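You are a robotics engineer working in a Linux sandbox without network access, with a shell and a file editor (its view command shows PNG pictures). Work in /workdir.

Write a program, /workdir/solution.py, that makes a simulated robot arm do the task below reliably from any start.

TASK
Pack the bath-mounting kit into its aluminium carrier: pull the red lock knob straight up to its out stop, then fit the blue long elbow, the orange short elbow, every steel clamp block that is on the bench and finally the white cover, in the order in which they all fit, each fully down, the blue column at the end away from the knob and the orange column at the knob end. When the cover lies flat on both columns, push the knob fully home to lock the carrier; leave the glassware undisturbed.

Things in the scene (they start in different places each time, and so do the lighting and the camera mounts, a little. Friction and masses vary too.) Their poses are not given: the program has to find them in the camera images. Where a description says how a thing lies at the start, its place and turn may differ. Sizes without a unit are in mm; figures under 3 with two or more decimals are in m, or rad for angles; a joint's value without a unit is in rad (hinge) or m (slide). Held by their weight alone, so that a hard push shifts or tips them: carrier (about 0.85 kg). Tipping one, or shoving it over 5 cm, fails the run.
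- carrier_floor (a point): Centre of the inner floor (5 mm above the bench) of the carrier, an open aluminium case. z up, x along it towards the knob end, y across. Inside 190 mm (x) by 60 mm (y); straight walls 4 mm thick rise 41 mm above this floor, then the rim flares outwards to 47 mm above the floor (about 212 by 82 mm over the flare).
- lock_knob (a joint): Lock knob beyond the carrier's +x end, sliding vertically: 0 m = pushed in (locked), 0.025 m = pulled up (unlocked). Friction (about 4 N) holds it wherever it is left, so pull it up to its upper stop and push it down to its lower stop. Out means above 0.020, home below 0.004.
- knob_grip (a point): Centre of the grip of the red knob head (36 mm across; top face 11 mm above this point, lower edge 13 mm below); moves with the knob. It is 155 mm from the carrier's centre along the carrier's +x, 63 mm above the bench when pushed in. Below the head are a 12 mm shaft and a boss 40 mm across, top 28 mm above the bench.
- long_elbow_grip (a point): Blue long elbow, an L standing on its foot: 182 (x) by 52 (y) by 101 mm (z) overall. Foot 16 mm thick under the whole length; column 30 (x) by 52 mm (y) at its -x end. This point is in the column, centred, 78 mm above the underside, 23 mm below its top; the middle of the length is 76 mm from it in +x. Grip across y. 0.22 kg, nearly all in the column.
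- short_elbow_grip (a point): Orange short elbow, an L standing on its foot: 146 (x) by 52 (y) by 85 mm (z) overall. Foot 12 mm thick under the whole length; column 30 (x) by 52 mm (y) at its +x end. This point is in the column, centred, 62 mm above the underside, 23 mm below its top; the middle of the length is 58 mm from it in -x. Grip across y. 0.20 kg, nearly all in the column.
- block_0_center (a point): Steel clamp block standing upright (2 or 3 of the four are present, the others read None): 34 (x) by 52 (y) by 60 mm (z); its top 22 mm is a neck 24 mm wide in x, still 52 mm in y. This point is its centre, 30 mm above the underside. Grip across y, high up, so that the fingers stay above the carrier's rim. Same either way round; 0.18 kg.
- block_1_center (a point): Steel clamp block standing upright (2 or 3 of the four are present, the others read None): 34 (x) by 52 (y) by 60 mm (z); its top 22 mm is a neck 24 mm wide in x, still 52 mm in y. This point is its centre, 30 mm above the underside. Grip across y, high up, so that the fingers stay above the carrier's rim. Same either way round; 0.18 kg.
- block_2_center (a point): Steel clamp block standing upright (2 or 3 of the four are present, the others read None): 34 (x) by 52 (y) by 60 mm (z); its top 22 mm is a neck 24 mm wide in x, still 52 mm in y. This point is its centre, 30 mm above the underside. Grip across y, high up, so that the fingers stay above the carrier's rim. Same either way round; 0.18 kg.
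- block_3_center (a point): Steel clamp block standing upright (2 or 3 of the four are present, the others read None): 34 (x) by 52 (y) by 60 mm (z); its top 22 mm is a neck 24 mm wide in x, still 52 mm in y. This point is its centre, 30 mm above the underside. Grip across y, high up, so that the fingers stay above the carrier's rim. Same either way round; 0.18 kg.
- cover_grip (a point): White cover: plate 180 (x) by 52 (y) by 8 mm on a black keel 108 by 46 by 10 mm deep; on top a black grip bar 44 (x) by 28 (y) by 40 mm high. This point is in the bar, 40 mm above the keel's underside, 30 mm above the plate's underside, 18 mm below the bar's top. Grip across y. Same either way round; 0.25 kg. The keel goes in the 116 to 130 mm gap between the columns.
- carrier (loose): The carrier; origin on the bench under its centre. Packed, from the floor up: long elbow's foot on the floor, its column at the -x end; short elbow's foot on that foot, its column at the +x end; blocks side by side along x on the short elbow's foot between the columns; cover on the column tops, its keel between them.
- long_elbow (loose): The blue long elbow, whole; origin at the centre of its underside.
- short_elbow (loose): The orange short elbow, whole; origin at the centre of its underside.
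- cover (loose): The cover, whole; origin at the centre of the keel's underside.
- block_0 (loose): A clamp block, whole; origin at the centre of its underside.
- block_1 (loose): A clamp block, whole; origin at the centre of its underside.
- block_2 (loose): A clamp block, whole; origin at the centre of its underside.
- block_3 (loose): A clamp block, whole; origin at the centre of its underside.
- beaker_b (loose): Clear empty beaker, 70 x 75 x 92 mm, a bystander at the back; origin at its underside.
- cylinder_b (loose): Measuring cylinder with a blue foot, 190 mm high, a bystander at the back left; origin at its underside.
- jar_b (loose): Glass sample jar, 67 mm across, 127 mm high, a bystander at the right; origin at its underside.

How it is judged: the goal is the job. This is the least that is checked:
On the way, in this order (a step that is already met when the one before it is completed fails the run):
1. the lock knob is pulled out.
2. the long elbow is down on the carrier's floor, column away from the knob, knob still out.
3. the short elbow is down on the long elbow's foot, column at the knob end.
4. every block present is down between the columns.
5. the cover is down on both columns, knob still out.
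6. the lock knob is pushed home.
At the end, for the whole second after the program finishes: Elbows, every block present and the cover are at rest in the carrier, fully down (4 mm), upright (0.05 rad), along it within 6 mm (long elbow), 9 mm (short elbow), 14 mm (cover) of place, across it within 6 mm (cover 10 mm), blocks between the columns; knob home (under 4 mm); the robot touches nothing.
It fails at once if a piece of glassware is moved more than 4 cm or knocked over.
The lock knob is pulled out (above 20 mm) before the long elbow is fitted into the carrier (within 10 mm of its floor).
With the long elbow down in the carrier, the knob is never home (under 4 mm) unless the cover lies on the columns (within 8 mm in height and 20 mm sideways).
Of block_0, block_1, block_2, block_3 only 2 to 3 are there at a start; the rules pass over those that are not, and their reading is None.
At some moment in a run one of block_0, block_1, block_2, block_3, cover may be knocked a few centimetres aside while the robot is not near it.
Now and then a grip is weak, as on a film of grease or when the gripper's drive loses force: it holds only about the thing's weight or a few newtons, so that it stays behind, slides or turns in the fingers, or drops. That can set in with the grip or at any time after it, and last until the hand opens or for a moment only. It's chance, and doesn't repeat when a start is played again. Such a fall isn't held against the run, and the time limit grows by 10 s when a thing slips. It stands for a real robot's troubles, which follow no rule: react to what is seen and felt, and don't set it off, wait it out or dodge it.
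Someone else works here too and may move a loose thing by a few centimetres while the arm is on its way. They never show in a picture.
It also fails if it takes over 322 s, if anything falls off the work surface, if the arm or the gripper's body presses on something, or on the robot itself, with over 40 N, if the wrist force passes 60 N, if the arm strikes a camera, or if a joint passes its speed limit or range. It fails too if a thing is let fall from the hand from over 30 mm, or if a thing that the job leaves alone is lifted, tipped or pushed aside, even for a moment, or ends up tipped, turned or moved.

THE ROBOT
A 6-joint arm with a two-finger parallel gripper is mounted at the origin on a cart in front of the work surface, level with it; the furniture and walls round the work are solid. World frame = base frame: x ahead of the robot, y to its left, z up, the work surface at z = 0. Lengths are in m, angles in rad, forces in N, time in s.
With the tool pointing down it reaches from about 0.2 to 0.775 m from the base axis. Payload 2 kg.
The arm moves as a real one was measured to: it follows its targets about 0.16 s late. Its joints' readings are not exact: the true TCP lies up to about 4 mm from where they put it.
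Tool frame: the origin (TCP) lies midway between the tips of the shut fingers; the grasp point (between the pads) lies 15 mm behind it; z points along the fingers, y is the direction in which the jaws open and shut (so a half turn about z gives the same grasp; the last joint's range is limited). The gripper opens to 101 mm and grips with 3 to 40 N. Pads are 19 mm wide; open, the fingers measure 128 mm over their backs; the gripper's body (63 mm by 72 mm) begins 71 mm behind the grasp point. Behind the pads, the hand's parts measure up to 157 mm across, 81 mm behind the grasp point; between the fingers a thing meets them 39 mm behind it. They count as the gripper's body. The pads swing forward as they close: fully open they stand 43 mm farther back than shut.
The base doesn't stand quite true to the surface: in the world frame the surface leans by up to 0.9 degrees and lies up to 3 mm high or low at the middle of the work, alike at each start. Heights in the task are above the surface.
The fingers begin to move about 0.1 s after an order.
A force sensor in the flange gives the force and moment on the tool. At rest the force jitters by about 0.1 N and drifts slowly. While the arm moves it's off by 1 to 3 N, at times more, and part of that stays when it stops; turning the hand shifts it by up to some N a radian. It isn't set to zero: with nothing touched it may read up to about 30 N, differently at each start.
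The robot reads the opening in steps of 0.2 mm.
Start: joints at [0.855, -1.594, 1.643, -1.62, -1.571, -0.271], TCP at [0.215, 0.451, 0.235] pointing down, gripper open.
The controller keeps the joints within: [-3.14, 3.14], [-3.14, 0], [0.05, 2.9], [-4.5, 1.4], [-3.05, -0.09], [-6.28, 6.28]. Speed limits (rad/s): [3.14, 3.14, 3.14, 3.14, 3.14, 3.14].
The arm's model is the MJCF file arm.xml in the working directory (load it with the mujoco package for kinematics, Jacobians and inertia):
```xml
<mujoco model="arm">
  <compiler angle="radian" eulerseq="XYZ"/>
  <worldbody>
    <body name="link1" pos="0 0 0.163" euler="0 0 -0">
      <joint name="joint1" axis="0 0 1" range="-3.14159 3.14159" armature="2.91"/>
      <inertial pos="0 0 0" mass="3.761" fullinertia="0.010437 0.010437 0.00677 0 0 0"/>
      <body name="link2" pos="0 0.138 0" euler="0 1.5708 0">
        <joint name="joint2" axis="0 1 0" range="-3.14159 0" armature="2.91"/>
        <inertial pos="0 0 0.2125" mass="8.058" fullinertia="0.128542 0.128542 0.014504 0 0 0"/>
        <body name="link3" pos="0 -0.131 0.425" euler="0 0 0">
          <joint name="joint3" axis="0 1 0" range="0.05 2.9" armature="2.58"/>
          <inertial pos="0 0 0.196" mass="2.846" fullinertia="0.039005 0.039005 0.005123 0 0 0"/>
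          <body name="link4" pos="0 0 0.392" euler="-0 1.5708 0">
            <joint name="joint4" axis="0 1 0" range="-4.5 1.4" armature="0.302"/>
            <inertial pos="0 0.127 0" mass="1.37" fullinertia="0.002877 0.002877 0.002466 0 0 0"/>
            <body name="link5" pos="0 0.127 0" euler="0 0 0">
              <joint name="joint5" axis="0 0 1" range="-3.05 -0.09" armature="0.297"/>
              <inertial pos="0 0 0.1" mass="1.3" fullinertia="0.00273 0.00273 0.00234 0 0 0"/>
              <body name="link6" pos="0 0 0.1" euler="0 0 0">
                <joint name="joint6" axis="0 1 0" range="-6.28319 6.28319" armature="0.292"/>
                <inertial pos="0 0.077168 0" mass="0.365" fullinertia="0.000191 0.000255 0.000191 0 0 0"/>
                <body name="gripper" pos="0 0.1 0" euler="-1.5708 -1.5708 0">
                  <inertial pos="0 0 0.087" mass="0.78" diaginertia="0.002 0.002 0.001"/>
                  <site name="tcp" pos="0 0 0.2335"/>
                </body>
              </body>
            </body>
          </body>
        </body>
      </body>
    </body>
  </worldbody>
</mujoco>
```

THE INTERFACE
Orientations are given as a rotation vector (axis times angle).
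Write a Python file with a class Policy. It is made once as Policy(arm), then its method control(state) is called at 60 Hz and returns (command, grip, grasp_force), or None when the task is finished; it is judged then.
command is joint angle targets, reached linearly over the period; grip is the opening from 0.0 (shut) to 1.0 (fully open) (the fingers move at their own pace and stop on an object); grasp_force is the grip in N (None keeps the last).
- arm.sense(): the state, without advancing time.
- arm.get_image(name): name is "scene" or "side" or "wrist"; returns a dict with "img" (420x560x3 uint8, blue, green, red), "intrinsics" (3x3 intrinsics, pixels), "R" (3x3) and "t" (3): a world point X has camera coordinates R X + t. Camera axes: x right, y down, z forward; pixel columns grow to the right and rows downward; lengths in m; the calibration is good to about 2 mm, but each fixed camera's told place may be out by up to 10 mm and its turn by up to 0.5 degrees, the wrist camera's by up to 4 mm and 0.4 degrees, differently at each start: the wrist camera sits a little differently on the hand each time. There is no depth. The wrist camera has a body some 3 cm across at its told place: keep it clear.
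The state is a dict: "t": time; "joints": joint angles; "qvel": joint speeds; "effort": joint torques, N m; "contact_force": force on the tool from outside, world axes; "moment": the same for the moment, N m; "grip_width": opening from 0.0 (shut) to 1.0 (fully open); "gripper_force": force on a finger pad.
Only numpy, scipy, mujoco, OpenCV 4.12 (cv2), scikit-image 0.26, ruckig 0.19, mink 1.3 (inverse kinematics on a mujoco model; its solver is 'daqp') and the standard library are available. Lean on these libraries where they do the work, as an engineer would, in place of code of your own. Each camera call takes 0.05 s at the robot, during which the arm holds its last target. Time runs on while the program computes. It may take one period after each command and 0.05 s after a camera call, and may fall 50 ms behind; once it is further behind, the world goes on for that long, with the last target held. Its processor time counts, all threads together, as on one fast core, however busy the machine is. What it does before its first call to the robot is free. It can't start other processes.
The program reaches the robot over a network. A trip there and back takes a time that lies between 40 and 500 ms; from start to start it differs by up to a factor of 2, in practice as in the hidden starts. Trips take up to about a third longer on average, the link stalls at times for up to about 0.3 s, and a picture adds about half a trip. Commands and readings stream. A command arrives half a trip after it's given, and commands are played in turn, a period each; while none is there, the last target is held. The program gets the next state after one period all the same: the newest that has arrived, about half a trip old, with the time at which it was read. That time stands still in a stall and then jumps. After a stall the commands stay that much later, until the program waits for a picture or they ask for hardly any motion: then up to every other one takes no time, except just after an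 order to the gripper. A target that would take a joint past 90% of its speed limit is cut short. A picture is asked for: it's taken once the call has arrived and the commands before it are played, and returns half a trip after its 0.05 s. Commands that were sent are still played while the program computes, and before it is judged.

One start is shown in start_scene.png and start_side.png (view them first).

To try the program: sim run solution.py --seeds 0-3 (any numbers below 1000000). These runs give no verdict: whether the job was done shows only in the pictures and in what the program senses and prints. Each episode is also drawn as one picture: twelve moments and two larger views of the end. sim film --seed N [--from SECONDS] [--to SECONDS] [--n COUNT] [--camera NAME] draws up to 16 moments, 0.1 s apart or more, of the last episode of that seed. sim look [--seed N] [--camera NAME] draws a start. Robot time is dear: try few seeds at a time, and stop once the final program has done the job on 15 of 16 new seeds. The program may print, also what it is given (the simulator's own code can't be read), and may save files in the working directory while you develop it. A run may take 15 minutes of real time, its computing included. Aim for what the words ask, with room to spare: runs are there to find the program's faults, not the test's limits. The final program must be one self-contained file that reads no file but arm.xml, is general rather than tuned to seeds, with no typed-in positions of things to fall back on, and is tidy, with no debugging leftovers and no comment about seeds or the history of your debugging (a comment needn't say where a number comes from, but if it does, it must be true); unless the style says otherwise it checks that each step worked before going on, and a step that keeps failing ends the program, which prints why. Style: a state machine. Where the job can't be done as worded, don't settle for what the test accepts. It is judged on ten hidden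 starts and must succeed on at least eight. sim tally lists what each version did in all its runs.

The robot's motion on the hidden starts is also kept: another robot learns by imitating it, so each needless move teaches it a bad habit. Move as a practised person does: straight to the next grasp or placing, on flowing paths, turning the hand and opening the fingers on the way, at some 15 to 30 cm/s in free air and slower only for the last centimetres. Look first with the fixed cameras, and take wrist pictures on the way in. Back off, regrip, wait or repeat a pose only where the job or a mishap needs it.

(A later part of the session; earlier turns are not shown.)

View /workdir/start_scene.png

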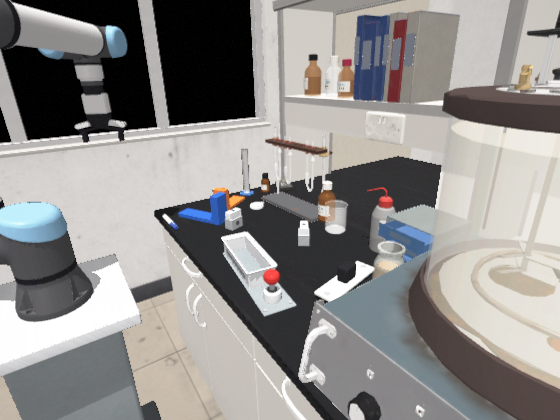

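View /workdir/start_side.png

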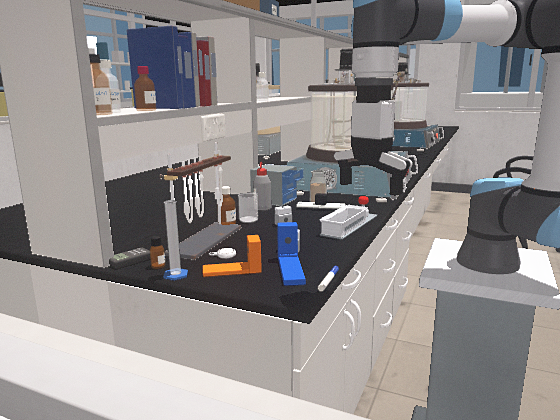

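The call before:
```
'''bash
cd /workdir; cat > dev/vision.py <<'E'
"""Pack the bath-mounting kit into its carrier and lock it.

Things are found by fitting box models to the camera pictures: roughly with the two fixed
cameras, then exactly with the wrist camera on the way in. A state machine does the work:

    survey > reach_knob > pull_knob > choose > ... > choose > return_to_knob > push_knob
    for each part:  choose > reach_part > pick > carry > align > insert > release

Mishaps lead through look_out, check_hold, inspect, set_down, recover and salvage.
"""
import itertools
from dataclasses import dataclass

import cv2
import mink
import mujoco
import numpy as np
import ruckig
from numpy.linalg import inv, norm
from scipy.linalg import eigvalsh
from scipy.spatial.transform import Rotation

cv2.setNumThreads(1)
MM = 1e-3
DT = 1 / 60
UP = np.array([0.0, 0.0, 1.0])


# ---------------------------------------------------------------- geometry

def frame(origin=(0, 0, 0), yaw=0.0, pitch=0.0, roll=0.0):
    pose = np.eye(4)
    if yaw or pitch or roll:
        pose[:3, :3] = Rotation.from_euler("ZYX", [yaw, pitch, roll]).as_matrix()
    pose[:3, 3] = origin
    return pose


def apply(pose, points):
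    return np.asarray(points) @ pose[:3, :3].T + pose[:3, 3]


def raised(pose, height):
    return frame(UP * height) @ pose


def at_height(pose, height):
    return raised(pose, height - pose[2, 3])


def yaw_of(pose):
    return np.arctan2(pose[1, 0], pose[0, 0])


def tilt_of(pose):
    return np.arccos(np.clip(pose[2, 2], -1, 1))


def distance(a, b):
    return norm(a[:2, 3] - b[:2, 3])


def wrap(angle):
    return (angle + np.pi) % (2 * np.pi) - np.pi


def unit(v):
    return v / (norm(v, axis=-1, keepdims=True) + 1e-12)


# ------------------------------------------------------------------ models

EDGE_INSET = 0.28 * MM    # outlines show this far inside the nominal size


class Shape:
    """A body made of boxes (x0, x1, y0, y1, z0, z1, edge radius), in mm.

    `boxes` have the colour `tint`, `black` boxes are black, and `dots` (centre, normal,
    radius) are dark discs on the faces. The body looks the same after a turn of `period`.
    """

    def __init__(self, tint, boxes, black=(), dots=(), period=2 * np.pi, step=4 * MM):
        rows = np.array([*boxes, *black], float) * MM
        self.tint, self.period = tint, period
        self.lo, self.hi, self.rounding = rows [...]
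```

    peak = (b >= a) & (b > c) & (contrast > 0.07)
    dark_side = np.where(sign[:, None] > 0, profile[:, 5:-1], profile[:, 1:-5])
    merit = peak * np.minimum(contrast, 0.25) / (dark_side + 30) / (1 + (steps / reach) ** 2)
    best = np.arange(len(pixels)), merit.argmax(1)
    shift = 0.25 * (a - c)[best] / np.minimum((a - 2 * b + c)[best], -1e-6)
    return steps[best[1]] + np.clip(shift, -0.5, 0.5), peak[best]


def visible_outline(view, shape, pose, others):
    """The outline where it is neither hidden nor in front of its own colour:
    world points, world normals, signs, and their share of the whole outline."""
    centre = apply(pose, shape.centre)
    points, out, sign = shape.outline(apply(inv(pose), view.eye), view.pixel_size(centre))
    points, out = apply(pose, points), out @ pose[:3, :3].T
    if not len(points):
        return points, out, sign, 0.0
    keep = sample(view.free, view.project(points)) > 0.9
    nearest, alike = np.full(len(points), np.inf), np.zeros(len(points), bool)
    sight = centre - view.eye
    for other, where in others:
        aside = apply(where, other.centre) - view.eye
        if norm(unit(aside) - unit(sight)) > other.size / norm(aside) + shape.size / norm(sight):
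            continue
        back = inv(where)
        depth = other.hits(apply(back, view.eye), apply(back, points), 1.5 * MM).min(0)
        alike = np.where(depth < nearest, other.tint == shape.tint, alike)
        nearest = np.minimum(nearest, depth)
    keep &= (nearest > 0.99) & ~(alike & (sign > 0))
    return points[keep], out[keep], sign[keep], keep.mean()


@dataclass
class Fit:
    pose: np.ndarray
    support: float = 0.0    # share of the visible outline that lies on an image edge
    quality: float = 0.0    # mean of that and the same share in its worst direction
    seen: float = 0.0       # share of the outline that is visible


def fit_outline(views, shape, pose, pivot, sigma, others=(), reaches=(8, 5, 3, 2)):
    """Fit a shape's outline to the image edges, looking for them within `reaches` pixels.

    `pose` is the prior; `sigma` is its spread along and about the axes of the frame `pivot`.
    """
    state, now = np.zeros(6), pose
    local, axes = inv(pivot) @ pose, pivot[:3, :3]
    prior = np.diag(1 / np.square(sigma))
    for reach in reaches:
        rows, seen = [], 0.0
        for view in views:
            points, out, sign, share = visible_outline(view, shape, now, others)
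            if len(points) < 12:
                continue
            line = (out @ view.R.T)[:, :2]
            gain = view.K[0, 0] / ((points - view.eye) @ view.R[2]) / norm(line, axis=1)
            lever = points - apply(pivot, state[:3])
            rows.append((np.hstack([out @ axes, np.cross(lever, out) @ axes]) * gain[:, None],
                         unit(line), *find_edges(view.channel(shape.tint), view.project(points),
                                                 unit(line), sign, reach)))
            seen += share / len(views)
        if not rows:
            return Fit(pose)
        jacobian, normals, offset, found = (np.concatenate(column) for column in zip(*rows))
        change = np.zeros(6)
        for scale in (reach / 1.5, reach / 2.5, reach / 4):
            weight = 0.5 * found / (1 + ((offset - jacobian @ change) / scale) ** 2) ** 2
            weighted = jacobian.T * weight
            change = np.linalg.solve(weighted @ jacobian + prior,
                                     weighted @ offset - prior @ state)
        state += change
        step = frame(state[:3])
        step[:3, :3] = cv2.Rodrigues(state[3:])[0]
        now = pivot @ step @ local
    good = found & (abs(offset - jacobian @ change) < 1.1)
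    worst = eigvalsh(normals[good].T @ normals[good] + 2 * np.eye(2),
                     normals.T @ normals + 2 * np.eye(2))[0]
    return Fit(now, good.mean(), (good.mean() + worst) / 2, seen)


def best_of(fits):
    return max(fits, key=lambda fit: fit.quality + 0.2 * fit.seen, default=Fit(np.eye(4)))


def fit_resting(view, shape, pose, others):
    """Refine the pose of a thing that rests on a level surface."""
    centre = apply(pose, shape.centre)
    reaches = (3, 2) if view.pixel_size(centre) > 1.6 * MM else (8, 5, 3, 2)
    return fit_outline([view], shape, pose, frame(centre),
                       [0.01, 0.01, 0.004, 0.008, 0.008, 0.2], others, reaches)


def match_silhouette(view, shape, base, radius, evidence, turns):
    """Best place and turn of a shape within `radius` of the pose `base`: (score, pose)."""
    centre = apply(base, shape.centre)
    pixel, middle = view.pixel_size(centre), view.project(centre)
    scale = min(1.0, pixel / (2.5 * MM))
    half = int(1.3 * shape.size / pixel * scale) + 3
    shifts = np.mgrid[-radius:radius:3 * MM, -radius:radius:3 * MM, 0:1].reshape(3, -1).T
    moves = (view.project(centre + shifts) - middle) * scale
    span = np.minimum(abs(moves).max(0).astype(int) + 2, 150)
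    corner = middle * scale - half - span
    patch = cv2.warpAffine(evidence, np.c_[np.eye(2) * scale, -corner], 2 * (half + span) + 1)
    best = 0.0, base
    if patch.max() <= 0:
        return best
    centred = frame(-centre) @ base
    for turn in turns:
        pose = frame(centre, turn) @ centred
        body = np.zeros((2 * half + 1,) * 2, np.float32)
        corners = apply(pose, shape.corners)
        for i in np.argsort(corners[:, :, 2].mean(1)):
            view.paint(body, [corners[i]], float(shape.tinted[i]), middle - half / scale, scale)
        ring = cv2.dilate(body, np.ones((7, 7))) - body
        template = body / (2 * body.sum() + 1) - ring / (2 * ring.sum() + 1)
        scores = sample(cv2.matchTemplate(patch, template, cv2.TM_CCORR), (moves + span)[None])
        if scores.max() > best[0]:
            best = scores.max(), frame(shifts[scores.argmax()]) @ pose
    return best


def all_turns(period):
    return np.arange(0, period, np.pi / 8)


FINE_TURNS = np.linspace(-0.3, 0.3, 7)


def in_reach(point):
    """Whether a point lies in the working area ahead of the robot."""
    x, y = point[..., 0], point[..., 1]
    return (np.hypot(x, y) < 0.775) & (x > 0.32) & (abs(y) < 0.52)


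def distinct(candidates):
    """The best of each cluster of (score, pose), best first."""
    kept = []
    for score, pose in sorted(candidates, key=lambda c: -c[0]):
        if in_reach(pose[:3, 3]) and all(distance(pose, p) > 0.04 for _, p in kept):
            kept.append((score, pose))
    return kept


def sightings(view, shape, others):
    """Search a whole picture for the shape standing on the bench: [(silhouette score, Fit)]."""
    evidence = view.evidence(shape.tint, others)
    cell = 0.06 if shape is BLOCK else 0.1
    spots = view.on_level(np.argwhere(evidence[::2, ::2] > 0)[:, ::-1] * 2, shape.centre[2])
    cells, counts = np.unique(np.round(spots[in_reach(spots)] / cell) @ (1, 1j, 0),
                              return_counts=True)
    bases = [frame((c.real * cell, c.imag * cell, 0)) for c in cells]
    rough = [match_silhouette(view, shape, base, 0.7 * cell, evidence, all_turns(shape.period))
             for base, count in zip(bases, counts)
             if count * (2 * view.pixel_size(base[:3, 3])) ** 2 > (15 * MM) ** 2]
    fine = [match_silhouette(view, shape, pose, 0.012, evidence, FINE_TURNS)
            for score, pose in distinct(rough)[:6] if score > 0.25]
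    return [(score, fit_resting(view, shape, pose, others)) for score, pose in distinct(fine)]


def find_near(view, shape, guess, others, radius=0.06):
    """The best fit of an upright thing that may be some centimetres from `guess`, in any turn."""
    evidence = view.evidence(shape.tint, others)
    starts = [guess]
    for turns in np.split(all_turns(shape.period) - shape.period / 4, 2):
        _, pose = match_silhouette(view, shape, guess, radius, evidence, turns)
        starts.append(match_silhouette(view, shape, pose, 0.015, evidence, FINE_TURNS)[1])
    fit = best_of(fit_resting(view, shape, start, others) for start in starts)
    upright = frame((*fit.pose[:2, 3], guess[2, 3]), yaw_of(fit.pose))
    return best_of([fit_resting(view, shape, upright, others), fit])


def find_fallen(views, shape, spot, others):
    """The best fit of a thing that lies near `spot` in any attitude, perhaps on something."""
    angles = np.radians(np.arange(30, 181 if shape.period < 4 else 360, 30))
    attitudes = [frame(), *(frame(pitch=a) for a in angles), *(frame(roll=a) for a in angles)]
    first, second = views
    near, far = (view.evidence(shape.tint, [o for o in others if o[0] in (BLOCK, COVER)])
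                 for view in views)
    clear = first.evidence(shape.tint, others)
    starts = []
    for attitude, (level, evidence) in itertools.product(attitudes, ((0, clear), (0.04, near))):
        pose = attitude @ frame(-shape.centre)
        pose = frame((*spot[:2], level - shape.heights(pose).min())) @ pose
        for radius, turns in ((0.13, all_turns(2 * np.pi)), (0.02, all_turns(2 * np.pi)),
                              (0.01, FINE_TURNS)):
            score, pose = match_silhouette(first, shape, pose, radius, evidence, turns)
        sight = unit(first.eye - apply(pose, shape.centre))
        twin_score, pose = max((match_silhouette(second, shape, frame(sight * step) @ pose, 3 * MM,
                                                 far, [0])
                                for step in np.arange(-level, level + 0.025, 0.01)),
                               key=lambda match: match[0])
        starts.append((score + twin_score, pose))

    def settle(pose):
        return fit_outline(views, shape, pose, frame(apply(pose, shape.centre)),
                           [0.01] * 3 + [0.2] * 3, others, (10, 8, 6, 4, 3, 2))

    fit = best_of(settle(pose) for _, pose in sorted(starts, key=lambda s: -s[0])[:24])
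    middle = frame(shape.centre)
    for angles in ((np.pi, np.pi / 2, -np.pi / 2), (0.25, -0.25), (0.1, -0.1)):
        fit = best_of([fit, *(settle(fit.pose @ middle @ frame(**{axis: angle}) @ inv(middle))
                              for axis in ("yaw", "pitch", "roll") for angle in angles)])
    return fit


def triangulate(views, points):
    """The point nearest to the rays from each view's eye through its point."""
    rays = [unit(point - view.eye) for view, point in zip(views, points)]
    across = [np.eye(3) - np.outer(ray, ray) for ray in rays]
    return np.linalg.solve(sum(across), sum(a @ view.eye for a, view in zip(across, views)))


def find_in_pair(views, shape, others):
    """Places of a shape in the two fixed views, each checked in the other: [(merit, pose)]."""
    found = []
    for view, second in (views, views[::-1]):
        evidence = second.evidence(shape.tint, others)
        for score, fit in sightings(view, shape, others):
            if fit.support < 0.6:
                continue
            pose, merit = fit.pose, np.sqrt(score) * fit.support ** 3
            score, twin = match_silhouette(second, shape, pose, 0.05, evidence, (-0.15, 0, 0.15))
            twin = fit_resting(second, shape, twin, others)
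            if score > 0.3 and twin.support > 0.6:
                merit += np.sqrt(score) * twin.support ** 3
                centres = [apply(p, shape.centre) for p in (pose, twin.pose)]
                shift = triangulate((view, second), centres) - centres[0]
                if norm(shift) < 0.05:
                    pose = frame(shift * (1, 1, 0)) @ pose
            found.append((merit, pose))
    return distinct(found)


def knob_spots(view, height):
    """Where the knob may be, going by red patches of its size, if it is at `height`."""
    mask = cv2.morphologyEx(view.mask("red"), cv2.MORPH_OPEN, np.ones((3, 3)))
    _, _, stats, centres = cv2.connectedComponentsWithStats(mask)
    widths = np.sqrt(stats[1:, cv2.CC_STAT_AREA] * 4 / np.pi)
    return [point for point, width in zip(view.on_level(centres[1:], height), widths)
            if in_reach(point) and 18 * MM < width * view.pixel_size(point) < 52 * MM]


def find_carrier(view, knob_height, yaws, others=()):
    """Find the carrier by its red knob, trying each of `yaws`."""
    evidence = view.evidence("pale", others)

    def settle(pose):
        return fit_outline([view], CARRIER, pose, frame(apply(pose, (KNOB_X, 0, 0.03))),
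                           [0.005, 0.005, 0.006, 0.01, 0.01, 0.1], [(KNOB, pose), *others])

    fits = []
    for knob in knob_spots(view, knob_height):
        poses = [frame(knob * (1, 1, 0), yaw) @ frame((-KNOB_X, 0, 0)) for yaw in yaws]
        scores = [match_silhouette(view, CARRIER, p, 3 * MM, evidence, [0])[0] for p in poses]
        fits += [settle(poses[i]) for i in np.argsort(scores)[-3:]]
    fit = best_of(fits)
    level = frame((*fit.pose[:2, 3], 0), yaw_of(fit.pose))
    return best_of([*(settle(level @ frame((x, 0, 0))) for x in (0, -0.009, 0.009)), fit])
E
python - <<'E'
s=open('/workdir/dev/motion.py').read()
s=s[:s.index("def raised")]+s[s.index("class Motion"):]
s=s.replace('''            now = first + sum(profile.at_time(np.clip(time - begin, 0, profile.duration))[0][0] * way
                              for begin, profile, way in pieces)
''','''            now = first.copy()
            for begin, profile, way in pieces:
                now += way * profile.at_time(np.clip(time - begin, 0, profile.duration))[0][0]
''')
s=s.replace("            end = max(end, begin + profile.duration)","            end = max(end, begin + profile.duration)")
s=s.replace("            length = max(norm((there - here)[:3]), TURN_ARM * norm((there - here)[3:]))","""            swing = np.arctan2(there[1], there[0]) - np.arctan2(here[1], here[0])
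            turn = max(norm((there - here)[3:]), abs(there[3] - here[3] - swing))
            length = max(norm((there - here)[:3]), TURN_ARM * turn)""")
open('/workdir/dev/motion.py','w').write(s)
E
cat > dev/policy.py <<'E'


# -------------------------------------------------------------------- task

PAD_CENTRE = 15 * MM        # behind the fingertips
FIRM, GENTLE = 20.0, 10.0   # grip, N; a gentle grip slides before anything is pressed hard
TOUCH = 5.0                 # rise in upward force that counts as contact, N
FINGER_ROOM = 18 * MM       # opening beyond a thing's width when reaching round it
CRUISE = 0.148              # height of the lowest point in transit, clear of the 127 mm jar
OVER_CARRIER = 0.122        # height of a held part before it goes in, clear of the columns
BLIND_REACH = 0.40          # the hand goes farther sideways only to what the wrist camera saw
BLOCK_LENGTH = 34 * MM
MAX_BLOCKS, MIN_BLOCKS = 3, 2
MAX_TRIES = 5


def pads(width):
    """The frame between the pads, in the tool frame."""
    return frame((0, 0, -PAD_CENTRE - pad_retreat(width)))


def lean_of(tool):
    return np.pi - tilt_of(tool)


@dataclass(eq=False)
class Part:
    name: str
    shape: Shape
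    grip: np.ndarray            # where the pads hold it, in its own frame
    widths: np.ndarray          # along x and y there
    seat: np.ndarray            # its origin in the carrier's frame when it is packed
    flips: tuple                # turns of the hand on it; the camera goes over an elbow's foot
    pose: np.ndarray = None
    home: np.ndarray = None     # where the wrist camera saw it stand on the bench
    packed: bool = False

    @classmethod
    def in_mm(cls, name, shape, grip, widths, seat, flips):
        return cls(name, shape, *(np.array(v) * MM for v in (grip, widths, seat)), flips)

    def grasps(self):
        """The tool poses that hold the part for packing."""
        return [self.pose @ frame(self.grip, flip) @ POINTING_DOWN @ inv(pads(self.widths[1]))
                for flip in self.flips]


class GiveUp(Exception):
    """A step keeps failing."""


class Robot:
    """Sensing and motion. The motion methods are generators that yield once per period."""

    def __init__(self, arm):
        self.arm = arm
        self.sensed = arm.sense()
        self.motion = Motion(self.sensed["joints"])
        self.opening, self.squeeze = STROKE, FIRM
        self.told_mount = self.mount = None     # wrist camera in the tool frame
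        self.camera_fix = {"scene": np.eye(4), "side": np.eye(4)}

    @property
    def tool(self):
        """The commanded tool pose."""
        return self.motion.tool

    def actual_tool(self):
        return self.motion.forward(self.sensed["joints"])

    def gap(self):
        return self.sensed["grip_width"] * STROKE

    def turn_to(self, tool):
        return abs(self.motion.turn_to(tool))

    def look(self, name="wrist"):
        picture = self.arm.get_image(name)
        self.sensed = self.arm.sense()
        camera = camera_pose(picture)
        if name == "wrist":
            if self.mount is None:
                self.told_mount = self.mount = inv(self.actual_tool()) @ camera
            tool = camera @ inv(self.told_mount)
            camera = tool @ self.mount
        else:
            tool, camera = self.actual_tool(), self.camera_fix[name] @ camera
        return View(picture["img"], picture["intrinsics"], camera, tool, self.gap())

    def calibrate_wrist_camera(self):
        """Correct the camera's mount from where it shows the fingertips."""
        view = self.look()
        view.free[:] = 1
        fit = fit_outline([view], fingertips(view.opening), view.tool, view.camera,
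                          [0.003] * 6, reaches=(14, 8, 4, 2, 2))
        if fit.support > 0.4:
            self.mount = inv(fit.pose) @ view.camera

    def move(self, legs, pivot=(0, 0, 0), abort=lambda: False, touch=None):
        """Follow a path. Returns "aborted" after braking for `abort`, "touched" once the
        upward force has risen by `touch`, else None."""
        pose_at, duration = self.motion.path(legs, pivot)
        braking_time = max(leg.speed for leg in legs) / (1.5 * ACCELERATION)
        free_force = self.sensed["contact_force"][2]
        time, rate, outcome = 0.0, 1.0, None
        while time < duration and rate > 0:
            if touch and self.sensed["contact_force"][2] - free_force > touch:
                self.motion.command(at_height(self.tool, self.actual_tool()[2, 3]))
                yield
                return "touched"
            if outcome or abort():
                rate, outcome = max(rate - DT / braking_time, 0.0), "aborted"
            time += DT * rate
            self.motion.command(pose_at(time))
            yield
        return outcome

    def wait(self, seconds, until=lambda: False):
        """Hold still for at most `seconds` of the robot's time."""
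        end = self.sensed["t"] + seconds
        while self.sensed["t"] < end and not until():
            yield

    def travel(self, goal, ceiling=CRUISE):
        """Take the empty hand out, across above `ceiling` and down to `goal` in one sweep."""
        height = ceiling - pad_retreat(self.opening)
        out = self.tool @ frame((0, 0, -0.05 if lean_of(self.tool) > 0.2 else 0))
        yield from self.move([Leg(out), Leg(at_height(out, max(height, out[2, 3])), lead=0.3),
                              Leg(at_height(goal, max(height, goal[2, 3])), lead=0.45), Leg(goal)])

    def close_on(self, width, squeeze=FIRM, meanwhile=lambda: None):
        """Shut the fingers; returns whether they then hold something of this width."""
        self.opening, self.squeeze = 0.0, squeeze
        yield
        meanwhile()
        yield
        yield from self.wait(1.5, lambda: self.gap() < width + 2 * MM)
        yield from self.wait(0.25, lambda: self.sensed["gripper_force"] > 0.8 * squeeze)
        return abs(self.gap() - width) < 3 * MM

    def let_go(self, width, meanwhile=lambda: None):
        self.opening = min(max(width, self.gap()) + FINGER_ROOM, STROKE)
        yield
        meanwhile()
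        yield
        yield from self.wait(1.5, lambda: self.gap() > self.opening - FINGER_ROOM + 3 * MM)


class Policy(Robot):
    """The state machine. A state is a generator method that returns the next state."""

    def __init__(self, arm):
        super().__init__(arm)
        self.long = Part.in_mm("long elbow", LONG, (-76, 0, 78), (30, 52), (-0.5, 0, 5), (0,))
        self.short = Part.in_mm("short elbow", SHORT, (58, 0, 62), (30, 52), (18.5, 0, 21),
                                (np.pi,))
        self.cover = Part.in_mm("cover", COVER, (0, 0, 40), (44, 28), (0, 0, 96), (0, np.pi))
        self.blocks = []
        self.carrier, self.knob_lift = None, 0.0
        self.part = None                    # the part in work
        self.hold = self.width = None       # its pose in the tool frame, its width in the fingers
        self.view, self.fixed_views = None, []
        self.ruled_out = []                 # (shape, pose) that a closer look found to be wrong
        self.failures = {}
        self.machine = self.run()

    def control(self, state):
        self.sensed = state
        try:
            next(self.machine)
        except StopIteration:
            return None
        return self.motion.target.q, self.opening / STROKE, self.squeeze

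    def run(self):
        state = self.survey
        try:
            while state:
                state = yield from state()
        except GiveUp as reason:
            print(f"Stopped: {reason}")

    def failed(self, reason):
        """Report a setback; the same one too often ends the program."""
        print(f"{self.sensed['t']:.1f} s: {reason}")
        self.failures[reason] = self.failures.get(reason, 0) + 1
        if self.failures[reason] >= MAX_TRIES:
            raise GiveUp(f"{reason}, {MAX_TRIES} times")

    # ---- what is known of the bench

    def parts(self):
        return [self.long, self.short, *self.blocks, self.cover]

    def things(self, but=None, carrier=True):
        """(shape, pose) of the things whose place is known."""
        known = [(p.shape, p.pose) for p in self.parts() if p.pose is not None and p is not but]
        return known + ([(CARRIER, self.carrier), (KNOB, self.carrier)] if carrier else [])

    def ceiling(self, but=None):
        """A height that clears everything on the bench."""
        return max(CRUISE, *(shape.heights(pose).max() + 0.015 for shape, pose in self.things(but)))

    def on_carrier(self, pose):
        x, y, _ = apply(inv(self.carrier), pose[:3, 3])
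        return -0.12 < x < 0.21 and abs(y) < 0.05

    def look_around(self):
        self.fixed_views = [self.look(name) for name in self.camera_fix]

    def calibrate_fixed_cameras(self):
        """Bring the fixed cameras into line with the carrier as the wrist camera measured it."""
        for name, view in zip(self.camera_fix, self.fixed_views):
            fit = fit_outline([view], CARRIER, self.carrier, view.camera,
                              [0.006] * 3 + [0.005] * 3, [(KNOB, self.carrier)], (10, 6, 4, 3, 2))
            if fit.support > 0.7:
                fix = self.carrier @ inv(fit.pose)
                self.camera_fix[name] = fix @ self.camera_fix[name]
                view.place(fix @ view.camera)

    def note(self, shape, pose):
        """Remember a sighting of a part on the bench."""
        if self.on_carrier(pose):
            return
        if shape is BLOCK and all(b.packed or distance(b.pose, pose) > 0.045 for b in self.blocks):
            self.blocks.append(Part.in_mm("clamp block", BLOCK, (0, 0, 45), (34, 52), (0, 0, 33),
                                          (0, np.pi)))
        for part in self.parts():
            if part.shape is shape and part.pose is None:
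                part.pose = pose

    def search_fixed_views(self, shape):
        for merit, pose in find_in_pair(self.fixed_views, shape, self.things()):
            if merit > (0.45 if shape.tint == "pale" else 0.2) and not any(
                    shape is other and distance(pose, at) < 0.03 for other, at in self.ruled_out):
                self.note(shape, pose)

    def search_wrist_view(self):
        """Take note of the loose parts that the latest wrist picture shows in passing."""
        for block in [b for b in self.blocks if not b.packed and b is not self.part]:
            others = self.things(but=block)
            fit = fit_resting(self.view, BLOCK, block.pose, others)
            taken = any(shape is BLOCK and distance(p, block.pose) < 0.03 for shape, p in others)
            if taken or (fit.seen > 0.8 and fit.support < 0.5):
                self.blocks.remove(block)
        wanted = [p.shape for p in self.parts() if p.pose is None]
        for shape in wanted + [BLOCK] * (len(self.blocks) < MAX_BLOCKS):
            for score, fit in sightings(self.view, shape, self.things()):
                if score > 0.45 and fit.quality > 0.82 and fit.seen > 0.6:
                    self.note(shape, fit.pose)

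    def measure_knob(self, view):
        """How far the knob is out, from where its line of sight passes its shaft."""
        shaft = apply(self.carrier, (KNOB_X, 0, KNOB_Z))
        for spot in knob_spots(view, shaft[2]):
            if norm(spot - shaft) < 0.05:
                ray = spot - view.eye
                return ray[2] * ((shaft - spot)[:2] @ ray[:2]) / (ray[:2] @ ray[:2])
        return np.nan

    def track_carrier(self):
        """Follow a small shift of the carrier; returns False if it has moved farther."""
        fit = fit_outline([self.view], CARRIER, self.carrier, self.carrier,
                          [0.002, 0.003, 0.0005, 0.002, 0.002, 0.02],
                          [(KNOB, self.carrier), *self.things(carrier=False)], (4, 3, 2))
        if fit.support > 0.7:
            self.carrier = fit.pose
        return fit.support > 0.7

    def refind_carrier(self):
        """Find the carrier afresh in a picture of all of it; returns whether that worked."""
        loose = [(p.shape, p.pose) for p in self.parts() if p.pose is not None and not p.packed]
        fit = find_carrier(self.view, KNOB_Z + self.knob_lift,
                           yaw_of(self.carrier) + np.linspace(-0.3, 0.3, 13), loose)
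        if fit.quality < 0.55:
            return False
        for part in self.parts():
            if part.packed:
                part.pose = fit.pose @ inv(self.carrier) @ part.pose
        self.carrier = fit.pose
        return True

    # ---- what is known of the part in the hand

    def measure_hold(self):
        """Fit the held part, which can slide on the pads and turn about their normal.
        Returns whether it was found."""
        part, view = self.part, self.view
        pivot = view.tool @ pads(self.width)

        def settle(slide, turn):
            pose = pivot @ frame(pitch=turn) @ frame(UP * slide) @ inv(pads(self.width)) @ self.hold
            return fit_outline([view], part.shape, pose, pivot,
                               [0.002, 0.0005, 0.003, 0.005, 0.05, 0.008], self.things(but=part))

        fit = settle(0, 0)
        if fit.quality < 0.85:
            slipped = best_of(settle(slide, turn) for slide in np.arange(-8, 33, 8) * MM
                              for turn in np.linspace(-0.6, 0.6, 9))
            if slipped.quality > fit.quality + 0.1:
                fit = slipped
        if fit.quality > 0.6:
            self.hold = inv(view.tool) @ fit.pose
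        part.pose = view.tool @ self.hold
        return fit.quality > 0.6

    def held_for_packing(self):
        """Whether the part sits in the fingers about as a regular grasp has it."""
        x, _, z = apply(inv(pads(self.width)) @ self.hold, self.part.grip)
        return (lean_of(self.hold) < 0.15 and abs(self.hold[1, 1]) > 0.9
                and abs(x) < 8 * MM and -5 * MM < z < 18 * MM)

    def dropped(self):
        return self.gap() < self.width - 4 * MM

    def grip_weak(self):
        return self.sensed["gripper_force"] < 0.6 * self.squeeze

    def grip_watch(self):
        """A test that fires when the grip gets worse than it is now."""
        return self.dropped if self.grip_weak() else lambda: self.dropped() or self.grip_weak()

    # ---- places in the carrier

    def free_stretches(self, blocks):
        """The stretches (x0, x1) between the columns that `blocks` leave free."""
        back = inv(self.carrier)
        middles = sorted((back @ block.pose)[0, 3] for block in blocks)
        ends = [apply(back @ self.long.pose, (LONG.hi[1, 0], 0, 0.06))[0],
                *(x + side * BLOCK_LENGTH / 2 for x in middles for side in (-1, 1)),
                apply(back @ self.short.pose, (SHORT.lo[1, 0], 0, 0.06))[0]]
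        return np.reshape(ends, (-1, 2))

    def room_for_blocks(self, blocks):
        """How many more blocks fit in each free stretch."""
        return np.maximum(np.diff(self.free_stretches(blocks))[:, 0] // (BLOCK_LENGTH + 2 * MM), 0)

    def next_block_place(self):
        """The first free place, spaced so that a full set of blocks would fit."""
        packed = [block for block in self.blocks if block.packed]
        room = self.room_for_blocks(packed)
        start, end = self.free_stretches(packed)[room.argmax()]
        count = max(room.max(), 1)
        return start + (end - start - count * BLOCK_LENGTH) / (count + 1) + BLOCK_LENGTH / 2

    def seated_tool(self):
        """The tool pose that puts the held part on its seat."""
        part = self.part
        if part.shape is BLOCK:
            part.seat[0] = self.next_block_place()
        return min((self.carrier @ frame(part.seat, turn) @ inv(self.hold)
                    for turn in np.arange(0, 6, part.shape.period)), key=self.turn_to)

    def is_seated(self, part):
        pose = inv(self.carrier) @ part.pose
        x, y, z = abs(apply(pose, part.grip) - part.grip - part.seat)
        along = abs(pose[0, 0]) if len(part.flips) > 1 else pose[0, 0]
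        if y > 6 * MM or z > 4.5 * MM or tilt_of(pose) > 0.05 or along < 0.97:
            return False
        if part.shape is not BLOCK:
            return x < (8 if part is self.cover else 6) * MM
        inside = [block for block in self.blocks if block.packed or block is part]
        return x < 0.05 and self.room_for_blocks(inside).sum() + len(inside) >= MAX_BLOCKS

    def over_knob(self, tip_height):
        """The tool on the knob's axis, with the camera over the carrier."""
        return self.carrier @ frame((KNOB_X, 0, tip_height), np.pi) @ POINTING_DOWN

    def awkwardness(self, tool, width):
        """A cost for having the hand at `tool`; infinite if it would hit something known."""
        wrist = apply(tool, (0, 0, -0.333))
        if lean_of(tool) > 1.0 or abs(tool[2, 1]) > 0.6 or not 0.3 < norm(wrist[:2]) < 0.77:
            return np.inf
        cube = np.array(list(itertools.product((-1, 1), repeat=3)))
        hulls = [*hand_hulls(width), *hand_hulls(width + FINGER_ROOM)[:6],
                 self.mount[:3, 3] + 0.025 * cube, (0, 0, -0.22) + cube * (0.04, 0.04, 0.13)]
        points = apply(tool, np.vstack([((h[:, None] + h) / 2).reshape(-1, 3) for h in hulls]))
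        if points[:, 2].min() < self.carrier[2, 3] + 6 * MM or any(
                shape.contains(apply(inv(pose), points), 1.5 * MM)
                for shape, pose in self.things(but=self.part)):
            return np.inf
        clear = np.array([self.carrier, *(p.home for p in self.parts() if p.home is not None)])
        stray = norm(points[:, None, :2] - clear[:, :2, 3], axis=2).min(1) - 0.08
        among_bystanders = np.max(stray.clip(0) * (0.2 - points[:, 2]).clip(0))
        return lean_of(tool) ** 2 + 0.1 * self.turn_to(tool) + 200 * among_bystanders

    # ---- states: the knob

    def survey(self):
        """Find the carrier with the fixed cameras."""
        self.look_around()
        if self.mount is None:
            self.calibrate_wrist_camera()
        fits = []
        for view in self.fixed_views:
            if best_of(fits).quality < 0.8:
                fits.append(find_carrier(view, KNOB_Z + self.knob_lift,
                                         np.arange(0, 2 * np.pi, 0.12)))
        yield
        if best_of(fits).support < 0.45:
            self.failed("the carrier is not to be seen")
            return self.survey
        self.carrier = best_of(fits).pose
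        return self.reach_knob

    def view_carrier(self):
        """Take a wrist picture of the whole carrier, with the knob between the open fingers."""
        self.opening = STROKE
        yield from self.travel(self.over_knob(0.19) @ frame((0.13, 0, 0)), self.ceiling())
        self.view = self.look()

    def reach_knob(self):
        yield from self.view_carrier()
        if not self.refind_carrier():
            self.failed("the carrier is not where it was seen")
            return self.survey
        self.calibrate_fixed_cameras()
        return self.pull_knob

    def slide_knob(self, goal, beyond, squeeze, touch=None, meanwhile=lambda: None):
        """Grip the knob, slide it to `goal` and on by `beyond`, let go and measure how far it
        came. Returns whether the fingers found it."""
        def grasp(lift):
            return self.over_knob(KNOB_GRIP + lift) @ inv(pads(KNOB_WIDTH))

        self.opening = KNOB_WIDTH + FINGER_ROOM
        start = grasp(self.knob_lift)
        yield from self.move([Leg(at_height(start, self.tool[2, 3])), Leg(start, 0.2, lead=0.65)])
        if not (yield from self.close_on(KNOB_WIDTH, squeeze, meanwhile)):
            yield from self.let_go(KNOB_WIDTH)
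            return False
        before = self.measure_knob(self.look())
        yield from self.move([Leg(grasp(goal - beyond / 2), 0.06),
                              Leg(grasp(goal + beyond), 0.012, lead=0.2)], touch=touch)
        yield from self.wait(0.1)
        yield from self.let_go(KNOB_WIDTH)
        travel = np.nan_to_num(self.measure_knob(self.look()) - before)
        self.knob_lift = np.clip(self.knob_lift + travel, 0, KNOB_TRAVEL)
        return True

    def pull_knob(self):
        def find_elbows():
            for elbow in (self.long, self.short):
                if elbow.pose is None:
                    self.search_fixed_views(elbow.shape)

        gripped = yield from self.slide_knob(KNOB_TRAVEL, 2 * MM, FIRM, meanwhile=find_elbows)
        if self.knob_lift < KNOB_TRAVEL - 2 * MM:
            self.failed("the knob did not come out")
            return self.pull_knob if gripped else self.reach_knob
        self.knob_lift = KNOB_TRAVEL
        return self.choose

    def return_to_knob(self):
        self.opening = KNOB_WIDTH + FINGER_ROOM
        yield from self.travel(self.over_knob(0.16) @ frame((0.02, 0, 0)), self.ceiling())
        self.view = self.look()
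        if not self.track_carrier():
            self.failed("the carrier has moved")
            yield from self.view_carrier()
            if not self.refind_carrier():
                return self.return_to_knob
        return self.push_knob

    def push_knob(self):
        gripped = yield from self.slide_knob(0.0, -4 * MM, GENTLE, touch=12.0)
        if self.knob_lift > 2.5 * MM:
            self.failed("the knob did not go home")
            return self.push_knob if gripped else self.return_to_knob
        yield from self.move([Leg(raised(self.tool, 0.06))])
        print("The kit is packed and locked.")
        return None

    # ---- states: one part

    def next_part(self):
        """The part to pack next, or None if it hasn't been found."""
        packed = sum(block.packed for block in self.blocks)
        loose = [block for block in self.blocks if not block.packed]
        if not self.short.packed or not self.long.packed:
            part = self.short if self.long.packed else self.long
        elif loose and packed < MAX_BLOCKS:
            part = min(loose, key=lambda block: distance(block.pose, self.carrier))
        elif packed < MIN_BLOCKS:
            return None
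        else:
            part = self.cover
        return None if part.pose is None else part

    def choose(self):
        """Decide which part is next, asking the fixed cameras for what isn't known yet."""
        if self.cover.packed:
            return self.return_to_knob
        if self.short.packed and all(block.packed for block in self.blocks):
            if len(self.blocks) < MAX_BLOCKS or self.cover.pose is None:
                self.look_around()
            if self.cover.pose is None:
                self.search_fixed_views(COVER)
            if len(self.blocks) < MAX_BLOCKS:
                self.search_fixed_views(BLOCK)
        yield
        self.part = self.next_part()
        return self.reach_part if self.part else self.look_out

    def reach_part(self):
        """Bring the hand over the part and measure its pose with the wrist camera."""
        def cost(tool):
            outward = distance(tool @ self.mount, self.carrier) - distance(tool, self.carrier)
            return self.turn_to(tool) + 100 * max(0.0, outward - 0.04)

        part = self.part
        self.opening = max(self.opening, part.widths[1] + FINGER_ROOM)
        grasp = min(part.grasps(), key=cost)
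        over = at_height(grasp, max(0.135, grasp[2, 3] + 0.09))
        if part.home is None:
            over[1, 3] = np.clip(over[1, 3], -BLIND_REACH, BLIND_REACH)
        yield from self.travel(over, self.ceiling())
        self.view = self.look()
        others = [(shape, pose) for shape, pose in self.things(but=part)
                  if shape.tint != "pale" or self.on_carrier(pose)]
        fit = find_near(self.view, part.shape, part.pose, others)
        if fit.quality < 0.7 or fit.seen < 0.3:
            self.failed(f"the {part.name} is not where it was seen")
            return self.recover
        part.pose = fit.pose
        if not self.on_carrier(fit.pose):
            part.home = fit.pose
        if fit.seen < 0.6 and distance(part.grasps()[0], self.tool) > 0.02:
            self.failed(f"the {part.name} is partly out of sight")
            return self.reach_part
        return self.pick

    def grip(self, grasp, width):
        """Close the fingers on the part at `grasp`; returns whether they have it."""
        if not (yield from self.close_on(width, meanwhile=self.search_wrist_view)):
            self.failed(f"the fingers missed the {self.part.name}")
            yield from self.let_go(width)
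            return False
        self.hold, self.width = inv(grasp) @ self.part.pose, width
        return True

    def pick(self):
        width = self.part.widths[1]
        self.opening = width + FINGER_ROOM
        grasp = min(self.part.grasps(), key=self.turn_to)
        yield from self.move([Leg(at_height(grasp, self.tool[2, 3])), Leg(grasp, 0.2, lead=0.35)])
        return self.carry if (yield from self.grip(grasp, width)) else self.recover

    def convey(self, goal, abort):
        """Take the held part up, across and down to the tool pose `goal` in one sweep."""
        shape, ceiling = self.part.shape, self.ceiling(but=self.part)
        up, across = (raised(tool, max(0.0, ceiling - shape.heights(tool @ self.hold).min()))
                      for tool in (self.tool, goal))
        outcome = yield from self.move([Leg(up), Leg(across, lead=0.42), Leg(goal)],
                                       apply(self.hold, shape.centre), abort)
        self.part.pose = self.actual_tool() @ self.hold
        return outcome

    def over_seat(self):
        return raised(self.seated_tool(), OVER_CARRIER - self.part.seat[2])

    def carry(self):
        aborted = yield from self.convey(self.over_seat(), self.grip_watch())
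        return self.check_hold if aborted else self.align

    def align(self):
        """Over the carrier: see how the part sits in the hand and where the carrier is."""
        self.view = self.look()
        yield
        if self.dropped() or not self.measure_hold() or not self.held_for_packing():
            return self.check_hold
        if not self.track_carrier():
            self.failed("the carrier has moved")
            return self.inspect
        return self.insert

    def lower(self, goal):
        """Lower the held part with a gentle grip until it touches, near the tool pose `goal`."""
        speed = 0.04 if self.grip_weak() else 0.1
        self.squeeze = FIRM if self.grip_weak() else GENTLE
        legs = [Leg(at_height(goal, self.tool[2, 3])),
                Leg(at_height(goal, min(self.tool[2, 3], goal[2, 3] + 6 * MM)), speed, lead=0.25),
                Leg(raised(goal, -6 * MM), 0.012, lead=0.2)]
        return (yield from self.move(legs, abort=self.grip_watch(), touch=TOUCH))

    def insert(self):
        part, seat = self.part, self.seated_tool()
        if self.tool[2, 3] < self.over_seat()[2, 3] - 0.012 and distance(self.tool, seat) > 3 * MM:
            yield from self.move([Leg(self.over_seat())])
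        outcome = yield from self.lower(seat)
        if outcome == "aborted":
            self.failed(f"the grip on the {part.name} gave way")
            yield from self.wait(0.3, self.dropped)
            if self.dropped():
                return self.recover
            yield from self.lower(seat)
        part.pose = self.tool @ self.hold
        if outcome != "touched" or not self.is_seated(part):
            self.view = self.look()
            if self.dropped():
                return self.recover
            self.measure_hold()
        if self.is_seated(part):
            return self.release
        self.failed(f"the {part.name} did not go fully down")
        return self.inspect

    def release(self):
        self.part.packed, self.hold = True, None
        self.failures.clear()
        yield from self.let_go(self.width)
        return self.choose

    # ---- states: mishaps

    def look_out(self):
        """Search both halves of the bench with the wrist camera, the right one first."""
        self.failed("the next part is hidden from the fixed cameras")
        for side in (-1, 1):
            self.opening = STROKE
            yield from self.travel(frame((0.5, side * 0.3, 0.24), np.pi) @ POINTING_DOWN,
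                                   self.ceiling())
            self.view = self.look()
            self.search_wrist_view()
            self.part = self.next_part()
            if self.part:
                return self.reach_part
        return self.choose

    def check_hold(self):
        """The grip has given way: see what is left of it."""
        part = self.part
        self.failed(f"the grip on the {part.name} gave way")
        yield from self.wait(0.2, self.dropped)
        if not self.dropped():
            self.view = self.look()
        if self.dropped():
            return self.recover
        secure = not self.grip_weak() or distance(part.pose, part.home) > 0.05
        if self.measure_hold() and self.held_for_packing() and secure:
            return self.carry
        return self.set_down

    def inspect(self):
        """Hold the part aside and measure the carrier and its contents afresh."""
        self.squeeze = FIRM
        beside = self.carrier @ frame((0.03, 0.11, 0.23), np.pi) @ POINTING_DOWN
        opposite = self.carrier @ frame((0.07, 0.11, 0.23)) @ POINTING_DOWN
        if (yield from self.convey(min(beside, opposite, key=self.turn_to), self.dropped)):
            return self.recover
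        self.view = self.look()
        if not self.refind_carrier():
            self.failed("the carrier is not to be seen")
        in_order = True
        for part in [p for p in self.parts() if p.packed]:
            fit = find_near(self.view, part.shape, part.pose, self.things(but=part), 0.04)
            if fit.quality > 0.8 and fit.seen > 0.25:
                part.pose = fit.pose
            if part.shape is BLOCK and (fit.quality < 0.5 or not self.is_seated(part)):
                part.packed = in_order = False
        if self.measure_hold() and self.held_for_packing() and in_order:
            return self.carry
        return self.set_down

    def set_down(self):
        """Put the held part on a clear spot, upright if the hand can, to grasp it anew."""
        part, shape = self.part, self.part.shape
        spots = [apply(p.home, p.shape.centre)[:2] for p in self.parts() if p.home is not None
                 and (p is part or (p.packed and p.shape.size >= shape.size))]
        sides = [frame(roll=a) for a in (-np.pi / 2, np.pi / 2)]
        ends = [frame(pitch=a) for a in (-np.pi / 2, np.pi / 2) if shape is BLOCK]
        options = []
        for spot, turn, rest in itertools.product(spots, all_turns(2 * np.pi),
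                                                  [frame(), *sides, *ends]):
            pose = frame((*spot, 0), yaw_of(part.home) + turn) @ rest @ frame(-shape.centre)
            pose = raised(pose, self.carrier[2, 3] - shape.heights(pose).min())
            tool = pose @ inv(self.hold)
            cost = (self.awkwardness(tool, self.width) + 10 * tilt_of(rest)
                    + 20 * shape.size * abs(np.sin(turn)))
            if cost < np.inf and not any(other.contains(apply(inv(at) @ pose, shape.points), 0.005)
                                         for other, at in self.things(but=part)):
                options.append((cost, tool))
        if not options:
            raise GiveUp(f"there is no room to put the {part.name} down")
        tool = min(options, key=lambda option: option[0])[1]
        if distance(tool, self.tool) > 0.02 or self.turn_to(tool) > 0.2:
            yield from self.convey(raised(tool, 0.04), self.dropped)
            yield from self.wait(0.3)
        while not self.dropped() and (yield from self.lower(tool)) == "aborted":
            yield from self.wait(0.3, self.dropped)
        part.pose = self.tool @ self.hold
        return self.recover

    def recover(self):
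        """The part is not in the hand, or about to be let go: find out where and how it lies."""
        part, self.hold = self.part, None
        yield from self.let_go(max(part.widths))
        spot = apply(part.pose, part.grip)
        over = frame((spot[0], np.clip(spot[1], -BLIND_REACH, BLIND_REACH), 0.17),
                     yaw_of(self.tool)) @ POINTING_DOWN
        yield from self.travel(over, self.ceiling(but=part))
        self.view = self.look()
        others = self.things(but=part)
        standing = frame((*part.pose[:2, 3], 0), yaw_of(part.pose))
        fit = find_near(self.view, part.shape, standing, others)
        if fit.quality < 0.9 or fit.seen < 0.6 or abs(fit.pose[2, 3]) > 0.01:
            first = self.view
            aside = min((raised(over, 0.06) @ frame((0, y, 0)) for y in (-0.09, 0.09)),
                        key=lambda tool: distance(tool, self.carrier))
            yield from self.travel(aside)
            self.view = self.look()
            fit = find_fallen((self.view, first), part.shape,
                              apply(part.pose, part.shape.centre), others)
        if fit.quality < 0.68:
            self.failed(f"the {part.name} is lost")
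            self.ruled_out.append((part.shape, part.pose))
            part.pose = None
            if part.shape is BLOCK:
                self.blocks.remove(part)
            return self.choose
        part.pose = fit.pose
        if self.is_seated(part):
            part.packed = True
            return self.choose
        if part.home is None:
            part.home = frame((*fit.pose[:2, 3], 0), yaw_of(fit.pose))
        if tilt_of(fit.pose) > 0.08 or self.on_carrier(fit.pose):
            return self.salvage
        return self.pick if distance(part.grasps()[0], self.tool) < 0.04 else self.reach_part

    def salvage(self):
        """Grasp a part that leans or lies, in whatever way the hand can get at it."""
        part = self.part
        options = [(self.awkwardness(tool, part.widths[1]), tool, part.widths[1])
                   for tool in part.grasps()]
        point = part.shape.centre if part.shape is BLOCK else part.grip
        for quarter, slant, shy in itertools.product(range(4), np.radians(np.arange(-180, 180, 15)),
                                                     (0, 0.008, 0.016, 0.022)):
            if part.shape is BLOCK or (abs(slant) < 1.6 and shy < 0.02):
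                width = part.widths[1 - quarter % 2]
                tool = (part.pose @ frame(point, quarter * np.pi / 2, slant) @ frame(UP * shy)
                        @ POINTING_DOWN @ inv(pads(width)))
                cost = 2 + slant ** 2 + 3 * (abs(slant) > 0.95) + 60 * shy
                palm = apply(inv(part.pose) @ tool, hand_hulls(width)[-1])
                if not part.shape.contains(palm, 5 * MM):
                    options.append((cost + self.awkwardness(tool, width), tool, width))
        cost, grasp, width = min(options, key=lambda option: option[0])
        if cost == np.inf:
            self.failed(f"the hand cannot get at the {part.name}")
            return self.recover
        self.opening = width + FINGER_ROOM
        yield from self.travel(grasp @ frame((0, 0, -0.06)), self.ceiling() + 0.02)
        yield from self.wait(0.3)
        if (yield from self.move([Leg(grasp, 0.04)], touch=TOUCH)):
            self.failed(f"the fingers struck something at the {part.name}")
            return self.recover
        if not (yield from self.grip(grasp, width)):
            return self.recover
        if self.held_for_packing():
            return self.carry
        self.failed(f"the {part.name} has to be stood up")
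        yield from self.convey(raised(grasp, CRUISE), self.dropped)
        return self.set_down
E
python - <<'E'
s=open('/workdir/dev/debug.py').read()
s=s.replace("getattr(view,'n',-1),n[0],f.pose,f.support,f.seen,pose","getattr(view[0],'n',-1),n[0],f.pose,f.quality,f.seen,pose")
a=s.index("    def measure_hold");b=s.index("    def run(s)")
s=s[:a]+'''    def measure_hold(s):
        h=s.hold;n=len(_L['fits']);r=super().measure_hold();q=[f[3] for f in _L['fits'][n:]];D=inv(h)@s.hold
        _L.setdefault('q',[]).append(f'h{q[0]:.2f}')
        if len(q)>1 or norm(D[:3,3])>.003: print(f'  v{s.view.n} hold {s.part.name} {q[0]:.2f} {max(q):.2f}',_d(D))
        return r
    def track_carrier(s):
        r=super().track_carrier();_L.setdefault('q',[]).append(f"c{_L['fits'][-1][3]:.2f}");return r
    def is_seated(s,p):
        r=super().is_seated(p);P=inv(s.carrier)@p.pose;e=(apply(P,p.grip)-p.grip-p.seat)/MM;t=f'[{p.name[:2]} {e[2]:.1f}]'
        if _L['q'][-1]!=t:_L['q'].append(t)
        if not r: print('  not seated',p.name,_d(P))
        return r
    def measure_knob(s,v):
        r=super().measure_knob(v);_L.setdefault('q',[]).append(f'k{r/MM:.1f}');return r
    def dump(s):
        k=int(_L['views'][0]['args'][0].sum())
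        if 'k' not in _L: print('KEY',k);_L['k']=k
        _pk.dump(_L,open(f'data/k{k}.pkl','wb'))
'''+s[b:]
s=s.replace("        k=int(_L['views'][0]['args'][0].sum());print('KEY',k);_pk.dump(_L,open(f'data/k{k}.pkl','wb'))","        print(*_L.get('q',[]));s.dump()")
s=s.replace("                c=s.carrier\n","""                c=s.carrier
                if s.nm in('recover','inspect','set_down','salvage','check_hold','look_out'):
                    print(f"  {s.sensed['t']:.1f} v{s.view.n}",s.nm,'->',state.__name__,s.part and s.part.pose is not None and _d(s.part.pose));s.dump()
""").replace("(c is None or distance(c,s.carrier)>.002)","s.nm not in('survey','reach_knob') and distance(c,s.carrier)>.002")
open('/workdir/dev/debug.py','w').write(s)
E
bash dev/go.sh
cat > dev/t11.py <<'E'
from show import *
import time
R={0:[],1:[]}
for s in range(4,13):
    L=load(s);v=View(*L['views'][3]['args']);t=time.time();f=find_carrier(v,KNOB_Z,yaw_of(L['views'][3]['carrier'])+np.linspace(-.3,.3,13));t=time.time()-t
    g=[find_carrier(View(*L['views'][i]['args']),KNOB_Z,np.arange(0,6.28,.12)) for i in (0,1)]
    print(s,dd(f.pose),'%.2f t%.2f'%(f.quality,t),[(dd(x.pose),round(float(x.quality),2)) for x in g])
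    for i,d in enumerate(L['views']):
        if d['name']!='wrist' or i<3: continue
        v=View(*d['args'])
        for sc,f in sightings(v,BLOCK,[(CARRIER,d['carrier'])]):
            if sc>.7 and f.support>.75 and f.seen>.9:
                p,o,sg,_=visible_outline(v,BLOCK,f.pose,());line=(o@v.R.T)[:,:2];off,fd=find_edges(v.channel('pale'),v.project(p),unit(line),sg,3);l=apply(inv(f.pose),p)/MM;ol=o@f.pose[:3,:3];off*=v.pixel_size(p[0])/MM
                for j in np.where((sg<0)&fd)[0]:
                    if l[j,2]>59: R[0].append([ol[j,2],ol[j]@unit(l[j]*[1,1,0]),off[j]])
                    else: R[1].append([ol[j,2],ol[j]@unit((l[j]-[0,0,19])*[0,1,1]),ol[j,0]*np.sign(l[j,0]),off[j]])
for r in R.values(): r=np.array(r);print(len(r),np.linalg.lstsq(r[:,:-1],r[:,-1])[0].round(2).tolist())
E
python dev/t11.py
```

```text
4 [421.8   2.8   2. ] [-98.2  -0.4   0.2] 1.00 t0.12 [('[416.7  13.4   1.2] [-98.3  -0.2  -0.1]', 0.89), ('[416.6  29.2   0.3] [-96.7   0.   -0.2]', 0.85)]
5 [431.8 -26.5   2.4] [-94.3  -0.4   0.3] 1.00 t0.08 [('[434.4 -15.4  -3.5] [-93.9  -0.3  -0. ]', 0.94), ('[430.8 -23.5   1.5] [-93.8   0.1  -0.1]', 0.85)]
6 [420.  -94.5   3.9] [-92.3  -0.1   0.1] 0.91 t0.09 [('[422.1 -83.6   5.7] [-92.   -0.2  -0. ]', 0.92), ('[ 422.8 -110.4    0.5] [-93.   -0.4   0.1]', 0.92)]
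7 [471.5 -55.9   3.7] [-95.2  -0.5   0.3] 1.00 t0.08 [('[467.2 -54.1   3.3] [-95.8  -0.6  -0.1]', 0.94), ('[474.8 -47.7   3.3] [-94.5  -0.1  -0.1]', 0.89)]
8 [423.4 -14.2   2.4] [-83.8  -0.5   0.3] 0.99 t0.07 [('[428.8 -14.3   0.8] [-83.8  -0.8   0. ]', 0.92), ('[423.6 -49.8   3.2] [-83.7  -0.2  -0. ]', 0.72)]
9 [455.3  19.2   3.2] [-84.   -0.1   0.2] 1.00 t0.07 [('[452.1  33.3   4.1] [-83.7   0.2   0.1]', 1.0), ('[443.   79.    1.8] [-82.5   0.4   0.1]', 0.66)]
10 [491.4  57.4   2.5] [-96.8  -0.4   0.1] 0.99 t0.08 [('[498.4  69.5   6.6] [-97.2  -0.    0. ]', 1.0), ('[487.9  82.5  -0.2] [-96.1   0.1  -0.2]', 0.81)]
11 [428.6 -13.8   3. ] [-99.4  -0.4   0.3] 1.00 t0.08 [('[417.2 -16.1  -0.5] [-99.6  -0.6  -0. ]', 1.0), ('[449.7 -34.6  -0.5] [-99.9  -0.4   0.1]', 0.9)]
12 [464.1 -80.4   4.3] [-96.5  -0.4   0.2] 1.00 t0.07 [('[465.2 -78.5  -1.4] [-96.6  -0.6  -0.1]', 0.98), ('[474.1 -82.6   3.3] [-95.5  -0.1  -0.1]', 0.92)]
708 [-0.39, 0.02]
276 [0.17, 0.01, 0.51]
```

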